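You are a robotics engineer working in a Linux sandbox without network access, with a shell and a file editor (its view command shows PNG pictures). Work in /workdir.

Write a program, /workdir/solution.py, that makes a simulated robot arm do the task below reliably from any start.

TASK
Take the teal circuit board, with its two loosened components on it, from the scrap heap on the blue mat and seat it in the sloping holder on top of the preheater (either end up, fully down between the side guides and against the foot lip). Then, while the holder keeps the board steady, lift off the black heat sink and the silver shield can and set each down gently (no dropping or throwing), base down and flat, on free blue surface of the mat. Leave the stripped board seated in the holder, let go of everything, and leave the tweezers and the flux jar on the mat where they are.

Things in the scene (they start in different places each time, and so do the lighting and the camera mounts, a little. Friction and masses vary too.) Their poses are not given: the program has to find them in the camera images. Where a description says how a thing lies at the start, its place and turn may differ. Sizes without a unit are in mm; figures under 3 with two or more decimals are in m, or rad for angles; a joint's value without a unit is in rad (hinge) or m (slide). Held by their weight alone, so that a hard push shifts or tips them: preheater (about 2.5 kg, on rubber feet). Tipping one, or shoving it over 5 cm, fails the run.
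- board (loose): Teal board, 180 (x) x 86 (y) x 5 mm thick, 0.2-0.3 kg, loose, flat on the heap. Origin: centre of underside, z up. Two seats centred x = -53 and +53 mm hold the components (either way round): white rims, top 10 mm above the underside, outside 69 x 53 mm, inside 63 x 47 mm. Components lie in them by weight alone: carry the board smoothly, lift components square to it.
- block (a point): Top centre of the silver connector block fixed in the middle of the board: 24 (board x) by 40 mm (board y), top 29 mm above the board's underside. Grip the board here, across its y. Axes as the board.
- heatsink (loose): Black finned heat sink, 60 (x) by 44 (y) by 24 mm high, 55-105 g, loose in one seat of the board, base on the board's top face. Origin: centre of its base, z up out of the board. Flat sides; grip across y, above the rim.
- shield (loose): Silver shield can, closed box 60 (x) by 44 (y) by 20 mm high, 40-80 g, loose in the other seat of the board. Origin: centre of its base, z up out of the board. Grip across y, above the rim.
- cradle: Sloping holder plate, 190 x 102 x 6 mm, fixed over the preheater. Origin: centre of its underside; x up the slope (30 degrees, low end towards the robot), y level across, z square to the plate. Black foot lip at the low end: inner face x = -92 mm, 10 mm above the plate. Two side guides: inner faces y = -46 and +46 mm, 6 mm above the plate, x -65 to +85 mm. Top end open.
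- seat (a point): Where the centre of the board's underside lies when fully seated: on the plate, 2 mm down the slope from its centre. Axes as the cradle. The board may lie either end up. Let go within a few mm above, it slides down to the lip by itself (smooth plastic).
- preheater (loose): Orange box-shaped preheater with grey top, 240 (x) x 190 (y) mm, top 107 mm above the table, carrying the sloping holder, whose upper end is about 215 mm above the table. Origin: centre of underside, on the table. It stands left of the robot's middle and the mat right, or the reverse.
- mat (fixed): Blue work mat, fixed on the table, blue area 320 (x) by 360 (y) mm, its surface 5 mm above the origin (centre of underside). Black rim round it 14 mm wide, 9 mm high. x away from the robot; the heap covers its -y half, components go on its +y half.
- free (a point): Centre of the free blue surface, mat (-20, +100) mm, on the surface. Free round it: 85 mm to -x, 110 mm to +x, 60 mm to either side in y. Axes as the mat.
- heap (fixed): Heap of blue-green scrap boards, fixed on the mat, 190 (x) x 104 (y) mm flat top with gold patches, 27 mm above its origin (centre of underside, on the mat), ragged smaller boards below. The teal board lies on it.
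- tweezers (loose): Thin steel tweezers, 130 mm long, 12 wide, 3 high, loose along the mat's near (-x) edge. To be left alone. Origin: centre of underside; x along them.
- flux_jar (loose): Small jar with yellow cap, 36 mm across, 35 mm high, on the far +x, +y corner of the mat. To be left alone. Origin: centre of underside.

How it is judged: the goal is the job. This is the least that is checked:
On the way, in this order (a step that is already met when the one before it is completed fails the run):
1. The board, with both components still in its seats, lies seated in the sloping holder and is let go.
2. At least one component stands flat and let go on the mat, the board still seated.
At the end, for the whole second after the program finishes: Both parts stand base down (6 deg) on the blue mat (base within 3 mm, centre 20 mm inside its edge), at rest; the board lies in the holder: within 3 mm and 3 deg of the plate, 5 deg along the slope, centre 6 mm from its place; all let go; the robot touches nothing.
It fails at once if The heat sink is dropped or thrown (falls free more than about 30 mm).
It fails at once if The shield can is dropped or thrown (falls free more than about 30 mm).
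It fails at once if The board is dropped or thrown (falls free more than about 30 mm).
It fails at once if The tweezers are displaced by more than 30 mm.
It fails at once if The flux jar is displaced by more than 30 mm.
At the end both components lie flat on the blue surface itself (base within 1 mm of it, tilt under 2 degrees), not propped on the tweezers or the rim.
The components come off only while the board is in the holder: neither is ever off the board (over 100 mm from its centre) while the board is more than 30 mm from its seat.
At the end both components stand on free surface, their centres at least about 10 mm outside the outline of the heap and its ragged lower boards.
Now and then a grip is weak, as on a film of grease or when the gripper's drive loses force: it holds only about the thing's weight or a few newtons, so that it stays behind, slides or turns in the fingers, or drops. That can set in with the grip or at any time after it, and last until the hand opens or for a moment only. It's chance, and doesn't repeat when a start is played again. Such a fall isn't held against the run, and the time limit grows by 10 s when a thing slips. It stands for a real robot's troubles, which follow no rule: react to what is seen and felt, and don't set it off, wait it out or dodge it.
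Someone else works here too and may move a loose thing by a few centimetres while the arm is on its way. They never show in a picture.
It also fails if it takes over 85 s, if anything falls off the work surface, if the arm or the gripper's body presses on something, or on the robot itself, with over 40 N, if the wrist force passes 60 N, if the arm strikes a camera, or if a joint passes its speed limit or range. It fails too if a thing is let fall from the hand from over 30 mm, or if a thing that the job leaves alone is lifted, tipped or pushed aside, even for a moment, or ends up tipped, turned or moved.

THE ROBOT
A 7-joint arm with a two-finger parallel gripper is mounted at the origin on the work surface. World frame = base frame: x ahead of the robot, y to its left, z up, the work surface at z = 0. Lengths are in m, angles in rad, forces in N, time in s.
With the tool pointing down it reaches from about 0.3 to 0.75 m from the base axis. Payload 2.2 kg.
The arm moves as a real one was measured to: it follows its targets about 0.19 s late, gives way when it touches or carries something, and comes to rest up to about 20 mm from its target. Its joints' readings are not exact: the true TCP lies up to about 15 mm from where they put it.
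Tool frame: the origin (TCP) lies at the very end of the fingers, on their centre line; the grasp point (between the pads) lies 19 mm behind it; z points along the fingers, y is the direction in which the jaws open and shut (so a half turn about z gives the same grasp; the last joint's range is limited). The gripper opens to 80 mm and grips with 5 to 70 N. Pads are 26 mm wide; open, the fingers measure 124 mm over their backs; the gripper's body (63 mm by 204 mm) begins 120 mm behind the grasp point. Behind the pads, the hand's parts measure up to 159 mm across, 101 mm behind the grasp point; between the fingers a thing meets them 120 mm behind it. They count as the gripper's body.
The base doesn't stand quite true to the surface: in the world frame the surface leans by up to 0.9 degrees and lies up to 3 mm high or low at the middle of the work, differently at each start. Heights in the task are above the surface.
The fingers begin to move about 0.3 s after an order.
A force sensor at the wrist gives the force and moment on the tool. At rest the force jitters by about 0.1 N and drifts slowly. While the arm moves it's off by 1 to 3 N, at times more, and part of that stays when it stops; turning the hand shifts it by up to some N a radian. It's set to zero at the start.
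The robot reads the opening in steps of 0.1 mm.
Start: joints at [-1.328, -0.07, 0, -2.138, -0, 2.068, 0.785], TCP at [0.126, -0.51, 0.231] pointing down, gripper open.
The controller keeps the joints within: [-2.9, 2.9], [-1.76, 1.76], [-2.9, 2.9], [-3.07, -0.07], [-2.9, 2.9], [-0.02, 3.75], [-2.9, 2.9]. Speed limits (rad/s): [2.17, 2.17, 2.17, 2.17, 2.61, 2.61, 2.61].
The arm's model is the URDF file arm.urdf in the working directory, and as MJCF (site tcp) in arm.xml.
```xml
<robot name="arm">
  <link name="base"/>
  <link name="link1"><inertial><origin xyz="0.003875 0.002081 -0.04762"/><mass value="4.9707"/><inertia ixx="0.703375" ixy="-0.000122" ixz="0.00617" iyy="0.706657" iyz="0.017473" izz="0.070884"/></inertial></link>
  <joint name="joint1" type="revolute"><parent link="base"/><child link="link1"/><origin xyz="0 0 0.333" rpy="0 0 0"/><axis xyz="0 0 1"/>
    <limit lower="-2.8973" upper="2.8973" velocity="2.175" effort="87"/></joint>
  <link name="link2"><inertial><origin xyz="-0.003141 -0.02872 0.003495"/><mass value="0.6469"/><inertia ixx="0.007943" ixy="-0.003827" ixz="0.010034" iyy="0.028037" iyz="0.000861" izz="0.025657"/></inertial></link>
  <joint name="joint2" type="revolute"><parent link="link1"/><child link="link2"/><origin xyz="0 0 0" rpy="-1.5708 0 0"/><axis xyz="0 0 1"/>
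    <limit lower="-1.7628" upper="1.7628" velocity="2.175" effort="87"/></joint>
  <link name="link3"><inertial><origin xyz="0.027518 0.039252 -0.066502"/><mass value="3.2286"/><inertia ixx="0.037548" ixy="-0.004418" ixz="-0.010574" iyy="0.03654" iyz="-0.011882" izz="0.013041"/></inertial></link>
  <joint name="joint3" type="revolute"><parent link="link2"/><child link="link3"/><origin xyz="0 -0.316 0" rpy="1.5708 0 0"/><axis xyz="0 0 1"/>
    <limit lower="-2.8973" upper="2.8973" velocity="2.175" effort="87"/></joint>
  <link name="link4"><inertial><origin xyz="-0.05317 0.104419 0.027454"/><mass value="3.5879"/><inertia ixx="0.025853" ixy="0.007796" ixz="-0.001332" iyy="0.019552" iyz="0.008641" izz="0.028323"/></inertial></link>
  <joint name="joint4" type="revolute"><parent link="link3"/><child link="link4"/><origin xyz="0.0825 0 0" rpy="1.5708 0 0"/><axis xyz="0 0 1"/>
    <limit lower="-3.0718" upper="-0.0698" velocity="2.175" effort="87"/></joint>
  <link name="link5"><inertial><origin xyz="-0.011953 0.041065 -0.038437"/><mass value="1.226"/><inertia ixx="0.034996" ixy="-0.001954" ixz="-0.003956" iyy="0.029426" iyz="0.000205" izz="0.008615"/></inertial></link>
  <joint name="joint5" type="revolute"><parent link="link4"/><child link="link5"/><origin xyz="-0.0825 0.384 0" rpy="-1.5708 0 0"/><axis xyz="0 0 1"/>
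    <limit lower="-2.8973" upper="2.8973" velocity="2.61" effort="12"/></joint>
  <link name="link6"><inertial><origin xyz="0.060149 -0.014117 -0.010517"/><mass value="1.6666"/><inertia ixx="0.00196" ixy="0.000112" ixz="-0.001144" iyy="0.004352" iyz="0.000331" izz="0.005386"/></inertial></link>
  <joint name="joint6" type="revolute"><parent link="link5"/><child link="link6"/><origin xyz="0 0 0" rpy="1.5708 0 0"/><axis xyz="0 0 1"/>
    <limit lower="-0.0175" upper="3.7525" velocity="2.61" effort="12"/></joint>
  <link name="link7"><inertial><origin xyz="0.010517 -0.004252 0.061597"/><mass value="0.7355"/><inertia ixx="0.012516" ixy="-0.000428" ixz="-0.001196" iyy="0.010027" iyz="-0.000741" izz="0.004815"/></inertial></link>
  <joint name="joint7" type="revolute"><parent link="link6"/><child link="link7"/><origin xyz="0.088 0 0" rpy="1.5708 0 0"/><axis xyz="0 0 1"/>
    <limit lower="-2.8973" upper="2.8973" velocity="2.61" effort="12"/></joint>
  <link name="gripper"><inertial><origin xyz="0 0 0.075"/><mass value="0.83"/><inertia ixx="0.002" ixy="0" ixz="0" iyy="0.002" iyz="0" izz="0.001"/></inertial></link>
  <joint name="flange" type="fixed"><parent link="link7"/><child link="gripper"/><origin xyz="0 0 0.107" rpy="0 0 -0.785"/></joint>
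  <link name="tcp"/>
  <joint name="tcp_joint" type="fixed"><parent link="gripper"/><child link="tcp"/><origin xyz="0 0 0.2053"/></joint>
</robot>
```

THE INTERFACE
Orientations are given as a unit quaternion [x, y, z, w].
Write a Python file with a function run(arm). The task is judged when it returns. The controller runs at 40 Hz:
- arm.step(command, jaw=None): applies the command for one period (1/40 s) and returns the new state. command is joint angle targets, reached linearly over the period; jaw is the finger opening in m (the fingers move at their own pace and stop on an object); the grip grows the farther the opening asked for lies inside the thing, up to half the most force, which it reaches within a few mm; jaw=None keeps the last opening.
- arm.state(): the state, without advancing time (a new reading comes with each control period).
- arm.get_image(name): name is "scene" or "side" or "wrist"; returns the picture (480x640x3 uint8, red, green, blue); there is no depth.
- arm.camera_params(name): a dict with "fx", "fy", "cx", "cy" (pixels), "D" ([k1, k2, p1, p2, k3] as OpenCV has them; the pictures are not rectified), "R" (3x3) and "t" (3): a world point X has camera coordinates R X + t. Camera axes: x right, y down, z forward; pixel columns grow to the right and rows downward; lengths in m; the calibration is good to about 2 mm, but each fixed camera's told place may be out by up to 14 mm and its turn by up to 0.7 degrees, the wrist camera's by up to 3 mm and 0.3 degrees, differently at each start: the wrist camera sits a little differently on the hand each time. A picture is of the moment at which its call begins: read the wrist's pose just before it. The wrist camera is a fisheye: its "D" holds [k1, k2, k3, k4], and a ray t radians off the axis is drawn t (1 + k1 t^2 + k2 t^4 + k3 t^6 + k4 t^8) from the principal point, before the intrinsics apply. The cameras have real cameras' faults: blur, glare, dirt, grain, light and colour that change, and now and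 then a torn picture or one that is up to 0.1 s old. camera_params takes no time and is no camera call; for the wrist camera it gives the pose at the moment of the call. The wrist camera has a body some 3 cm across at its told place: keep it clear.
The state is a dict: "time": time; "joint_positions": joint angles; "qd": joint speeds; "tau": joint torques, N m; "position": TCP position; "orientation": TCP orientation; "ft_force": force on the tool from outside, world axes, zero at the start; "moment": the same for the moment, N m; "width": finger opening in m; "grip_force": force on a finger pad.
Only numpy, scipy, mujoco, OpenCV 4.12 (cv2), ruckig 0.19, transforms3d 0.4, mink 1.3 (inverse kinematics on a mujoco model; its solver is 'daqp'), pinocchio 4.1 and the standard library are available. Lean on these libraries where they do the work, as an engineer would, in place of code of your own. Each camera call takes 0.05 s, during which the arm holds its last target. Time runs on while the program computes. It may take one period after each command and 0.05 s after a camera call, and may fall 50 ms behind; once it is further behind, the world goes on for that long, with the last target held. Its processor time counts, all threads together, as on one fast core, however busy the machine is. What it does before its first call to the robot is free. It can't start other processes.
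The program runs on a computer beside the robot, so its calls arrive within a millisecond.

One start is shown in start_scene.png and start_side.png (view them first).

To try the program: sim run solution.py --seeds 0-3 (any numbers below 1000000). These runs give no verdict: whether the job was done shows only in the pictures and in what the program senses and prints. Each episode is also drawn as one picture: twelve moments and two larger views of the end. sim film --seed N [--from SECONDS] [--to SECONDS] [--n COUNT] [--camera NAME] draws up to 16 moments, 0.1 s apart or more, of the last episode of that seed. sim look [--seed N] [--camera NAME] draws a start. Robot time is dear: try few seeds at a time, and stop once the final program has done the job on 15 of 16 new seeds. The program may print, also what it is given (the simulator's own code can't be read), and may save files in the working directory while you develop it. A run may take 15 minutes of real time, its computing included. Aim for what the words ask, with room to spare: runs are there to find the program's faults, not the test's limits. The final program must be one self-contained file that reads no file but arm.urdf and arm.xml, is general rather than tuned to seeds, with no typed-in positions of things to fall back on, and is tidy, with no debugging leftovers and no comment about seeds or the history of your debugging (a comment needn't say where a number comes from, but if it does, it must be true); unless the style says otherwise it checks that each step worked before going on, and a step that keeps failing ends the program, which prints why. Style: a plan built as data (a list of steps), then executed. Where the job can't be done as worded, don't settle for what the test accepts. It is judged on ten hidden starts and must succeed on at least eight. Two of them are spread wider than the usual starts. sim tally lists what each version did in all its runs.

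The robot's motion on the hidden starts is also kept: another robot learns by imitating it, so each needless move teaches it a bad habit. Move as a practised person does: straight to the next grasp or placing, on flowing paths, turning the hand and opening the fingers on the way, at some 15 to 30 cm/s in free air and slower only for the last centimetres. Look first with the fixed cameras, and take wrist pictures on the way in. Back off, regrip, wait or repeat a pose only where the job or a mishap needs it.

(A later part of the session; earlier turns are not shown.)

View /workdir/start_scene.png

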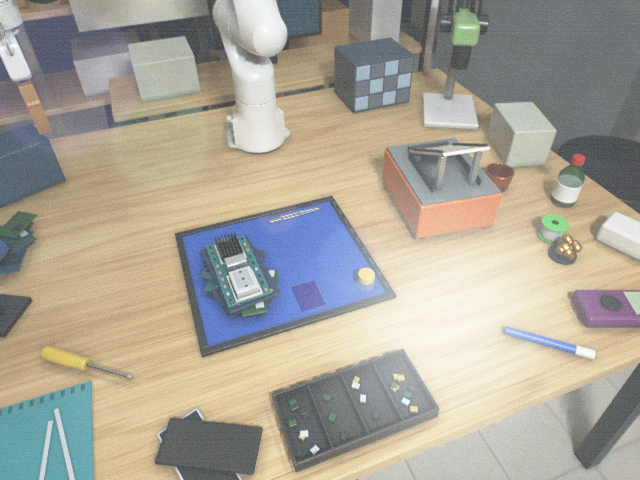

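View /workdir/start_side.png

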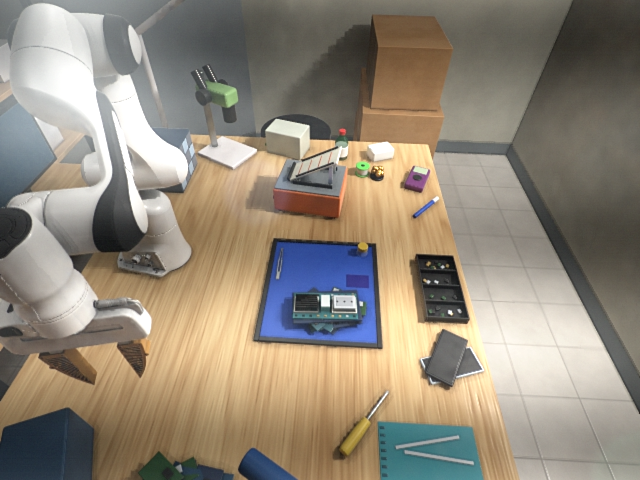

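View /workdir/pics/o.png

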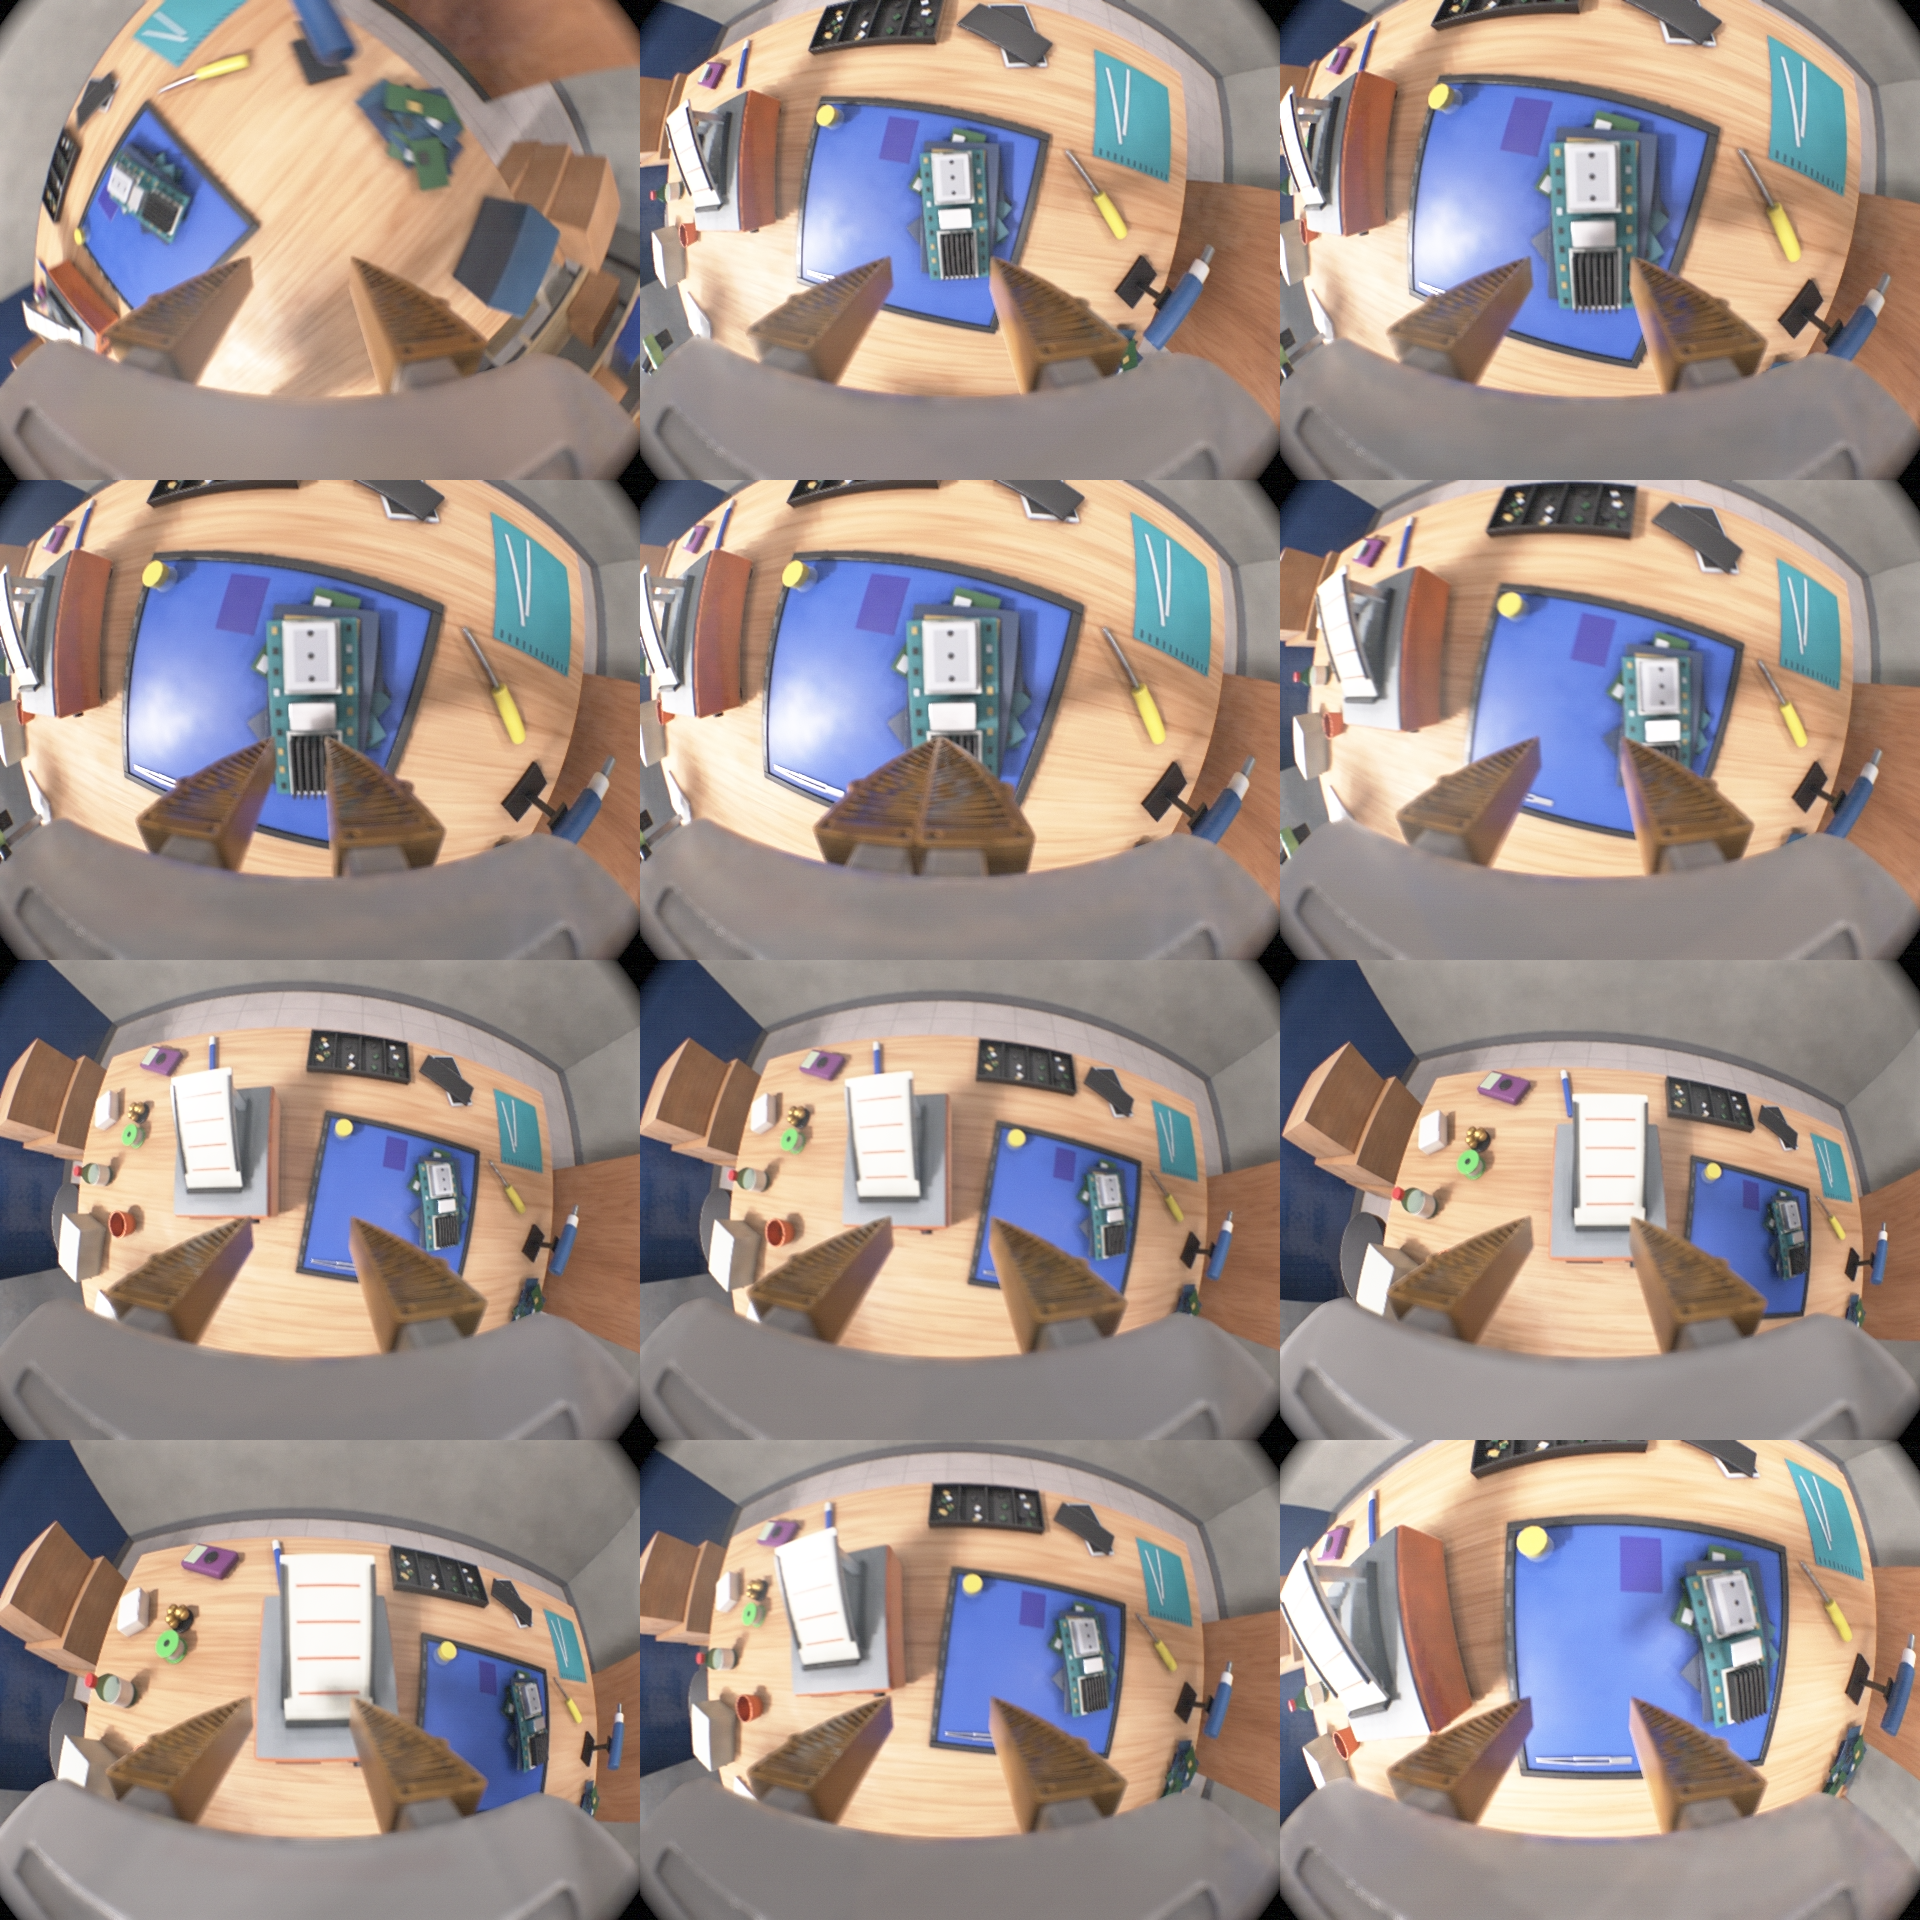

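```bash
cd /workdir; cat > dev/t3.py <<'E'
import pickle,numpy as np,cv2,sys,mujoco
sys.path.insert(0,'dev');from explore import fk,m,d
np.set_printoptions(precision=2,suppress=True,linewidth=200)
log,pics=pickle.load(open('data/ex0.pkl','rb'))
t=np.array([s['time'] for q,s in log]);qc=np.array([q for q,s in log]);q=np.array([s['joint_positions'] for q,s in log]);qd=np.array([s['qd'] for q,s in log]);tau=np.array([s['tau'] for q,s in log])
qdd=np.gradient(qd,t,axis=0)
for delay in [0,.0125,.025,.05,.075]:
  A=[];b=[]
  qcd=np.array([np.interp(t-delay,t,qc[:,j]) for j in range(7)]).T
  for i in range(len(t)):
    d.qpos[:]=q[i];d.qvel[:]=qd[i];d.qacc[:]=qdd[i];mujoco.mj_inverse(m,d);g=d.qfrc_inverse.copy();d.qvel[:]=0;d.qacc[:]=0;mujoco.mj_inverse(m,d);g0=d.qfrc_inverse.copy()
    J=np.zeros((6,7));mujoco.mj_jacSite(m,d,J[:3],J[3:],0)
    z=d.site_xmat[0].reshape(3,3)[:,2];mujoco.mj_jac(m,d,J[:3],J[3:],d.site_xpos[0]-.2053*z,m.nbody-1)
    e=qcd[i]-q[i]
    A.append(np.c_[np.diag(e),J[:3].T@J[:3]@e,J[3:].T@J[3:]@e,-np.diag(qd[i]),-J[:3].T@J[:3]@qd[i],-J[3:].T@J[3:]@qd[i],-np.diag(np.tanh(qd[i]/.02)),np.eye(7)]);b.append(np.c_[tau[i]-g0,g-g0])
  A=np.array(A);b=np.array(b)
  for k in range(1):
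    x=np.linalg.lstsq(A.reshape(-1,A.shape[-1]),b[...,k].ravel(),rcond=None)[0];print(delay,k,'K',x[:9],'D',x[9:18],'F',x[18:25],x[25:],np.std(A@x-b[...,k],0),np.std(b[...,k],0))
# kinematic regress
vc=np.gradient(qc,t,axis=0)
for j in range(7):
    mv=abs(qd[:,j])>.02
    A=np.c_[qd[:,j],qdd[:,j],np.sign(qd[:,j]),np.ones(len(t))][mv];y=(qc-q)[mv,j];x=np.linalg.lstsq(A,y,rcond=None)[0];print(j,x*1e3,np.std(A@x-y)*1e3)
ims=[cv2.resize(pics[7][3][90:340,220:440],None,fx=4,fy=4,interpolation=cv2.INTER_CUBIC),cv2.resize(pics[15][3][90:340,220:440],None,fx=4,fy=4,interpolation=cv2.INTER_CUBIC)]
cv2.imwrite('pics/o.png',np.hstack(ims)[...,::-1])
E
python dev/t3.py
```

View /workdir/pics/o.png

```text
0 0 K [ 34.98  21.42  32.02  23.21  31.55  16.33  10.63 182.55  10.66] D [ 6.63  5.66  5.42  6.03  5.11  2.48  1.65 28.06  2.46] F [-0.15 -0.29 -0.08 -0.34 -0.14 -0.17 -0.05] [-0.12 -0.33 -0.1   0.33 -0.02  0.09 -0.01] [0.29 0.28 0.32 0.28 0.18 0.19 0.13] [0.81 1.03 0.81 0.84 0.76 0.54 0.44]
0.0125 0 K [ 36.07  22.59  34.9   24.36  32.84  18.03  10.9  209.27  11.25] D [ 6.47  5.81  5.63  6.11  4.91  2.59  1.62 29.94  2.41] F [-0.12 -0.25 -0.06 -0.28 -0.11 -0.14 -0.04] [-0.13 -0.27 -0.11  0.27 -0.01  0.08 -0.02] [0.26 0.25 0.29 0.25 0.15 0.16 0.11] [0.81 1.03 0.81 0.84 0.76 0.54 0.44]
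0.025 0 K [ 36.91  23.9   38.06  25.3   33.91  19.76  11.05 241.02  11.87] D [ 6.25  5.97  5.82  6.15  4.65  2.66  1.57 31.97  2.35] F [-0.08 -0.21 -0.03 -0.22 -0.08 -0.11 -0.03] [-0.14 -0.21 -0.12  0.21 -0.01  0.06 -0.03] [0.23 0.22 0.26 0.21 0.13 0.14 0.09] [0.81 1.03 0.81 0.84 0.76 0.54 0.44]
0.05 0 K [ 37.68  26.74  44.84  26.21  35.13  22.86  10.83 318.7   13.34] D [ 5.67  6.29  6.11  5.97  3.93  2.63  1.39 35.83  2.19] F [-0.03 -0.11  0.01 -0.09 -0.04 -0.05 -0.02] [-0.17 -0.05 -0.14  0.06  0.    0.03 -0.03] [0.14 0.14 0.16 0.13 0.07 0.08 0.06] [0.81 1.03 0.81 0.84 0.76 0.54 0.44]
0.075 0 K [ 37.04  30.34  50.81  25.45  35.26  24.88  10.06 400.6   14.75] D [ 4.98  6.62  6.08  5.47  3.03  2.32  1.17 36.88  1.92] F [-0.02 -0.01  0.    0.02 -0.01 -0.02 -0.01] [-0.2   0.12 -0.16 -0.09  0.01 -0.01 -0.02] [0.11 0.1  0.1  0.07 0.05 0.05 0.05] [0.81 1.03 0.81 0.84 0.76 0.54 0.44]
0 [168.26  15.39  11.71 -10.85] 4.229066777166924
1 [230.47  26.98  15.19 -10.92] 10.356181765232872
2 [167.7   15.95  10.69  -0.33] 8.612927700601134
3 [274.55  23.49  13.31   2.97] 11.801736769214125
4 [172.08   8.7   16.98  -3.46] 4.942439491818253
5 [198.63  13.05  17.16  -6.71] 10.325757721413504
6 [204.02   9.8   19.32   0.61] 10.005977289223555
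```

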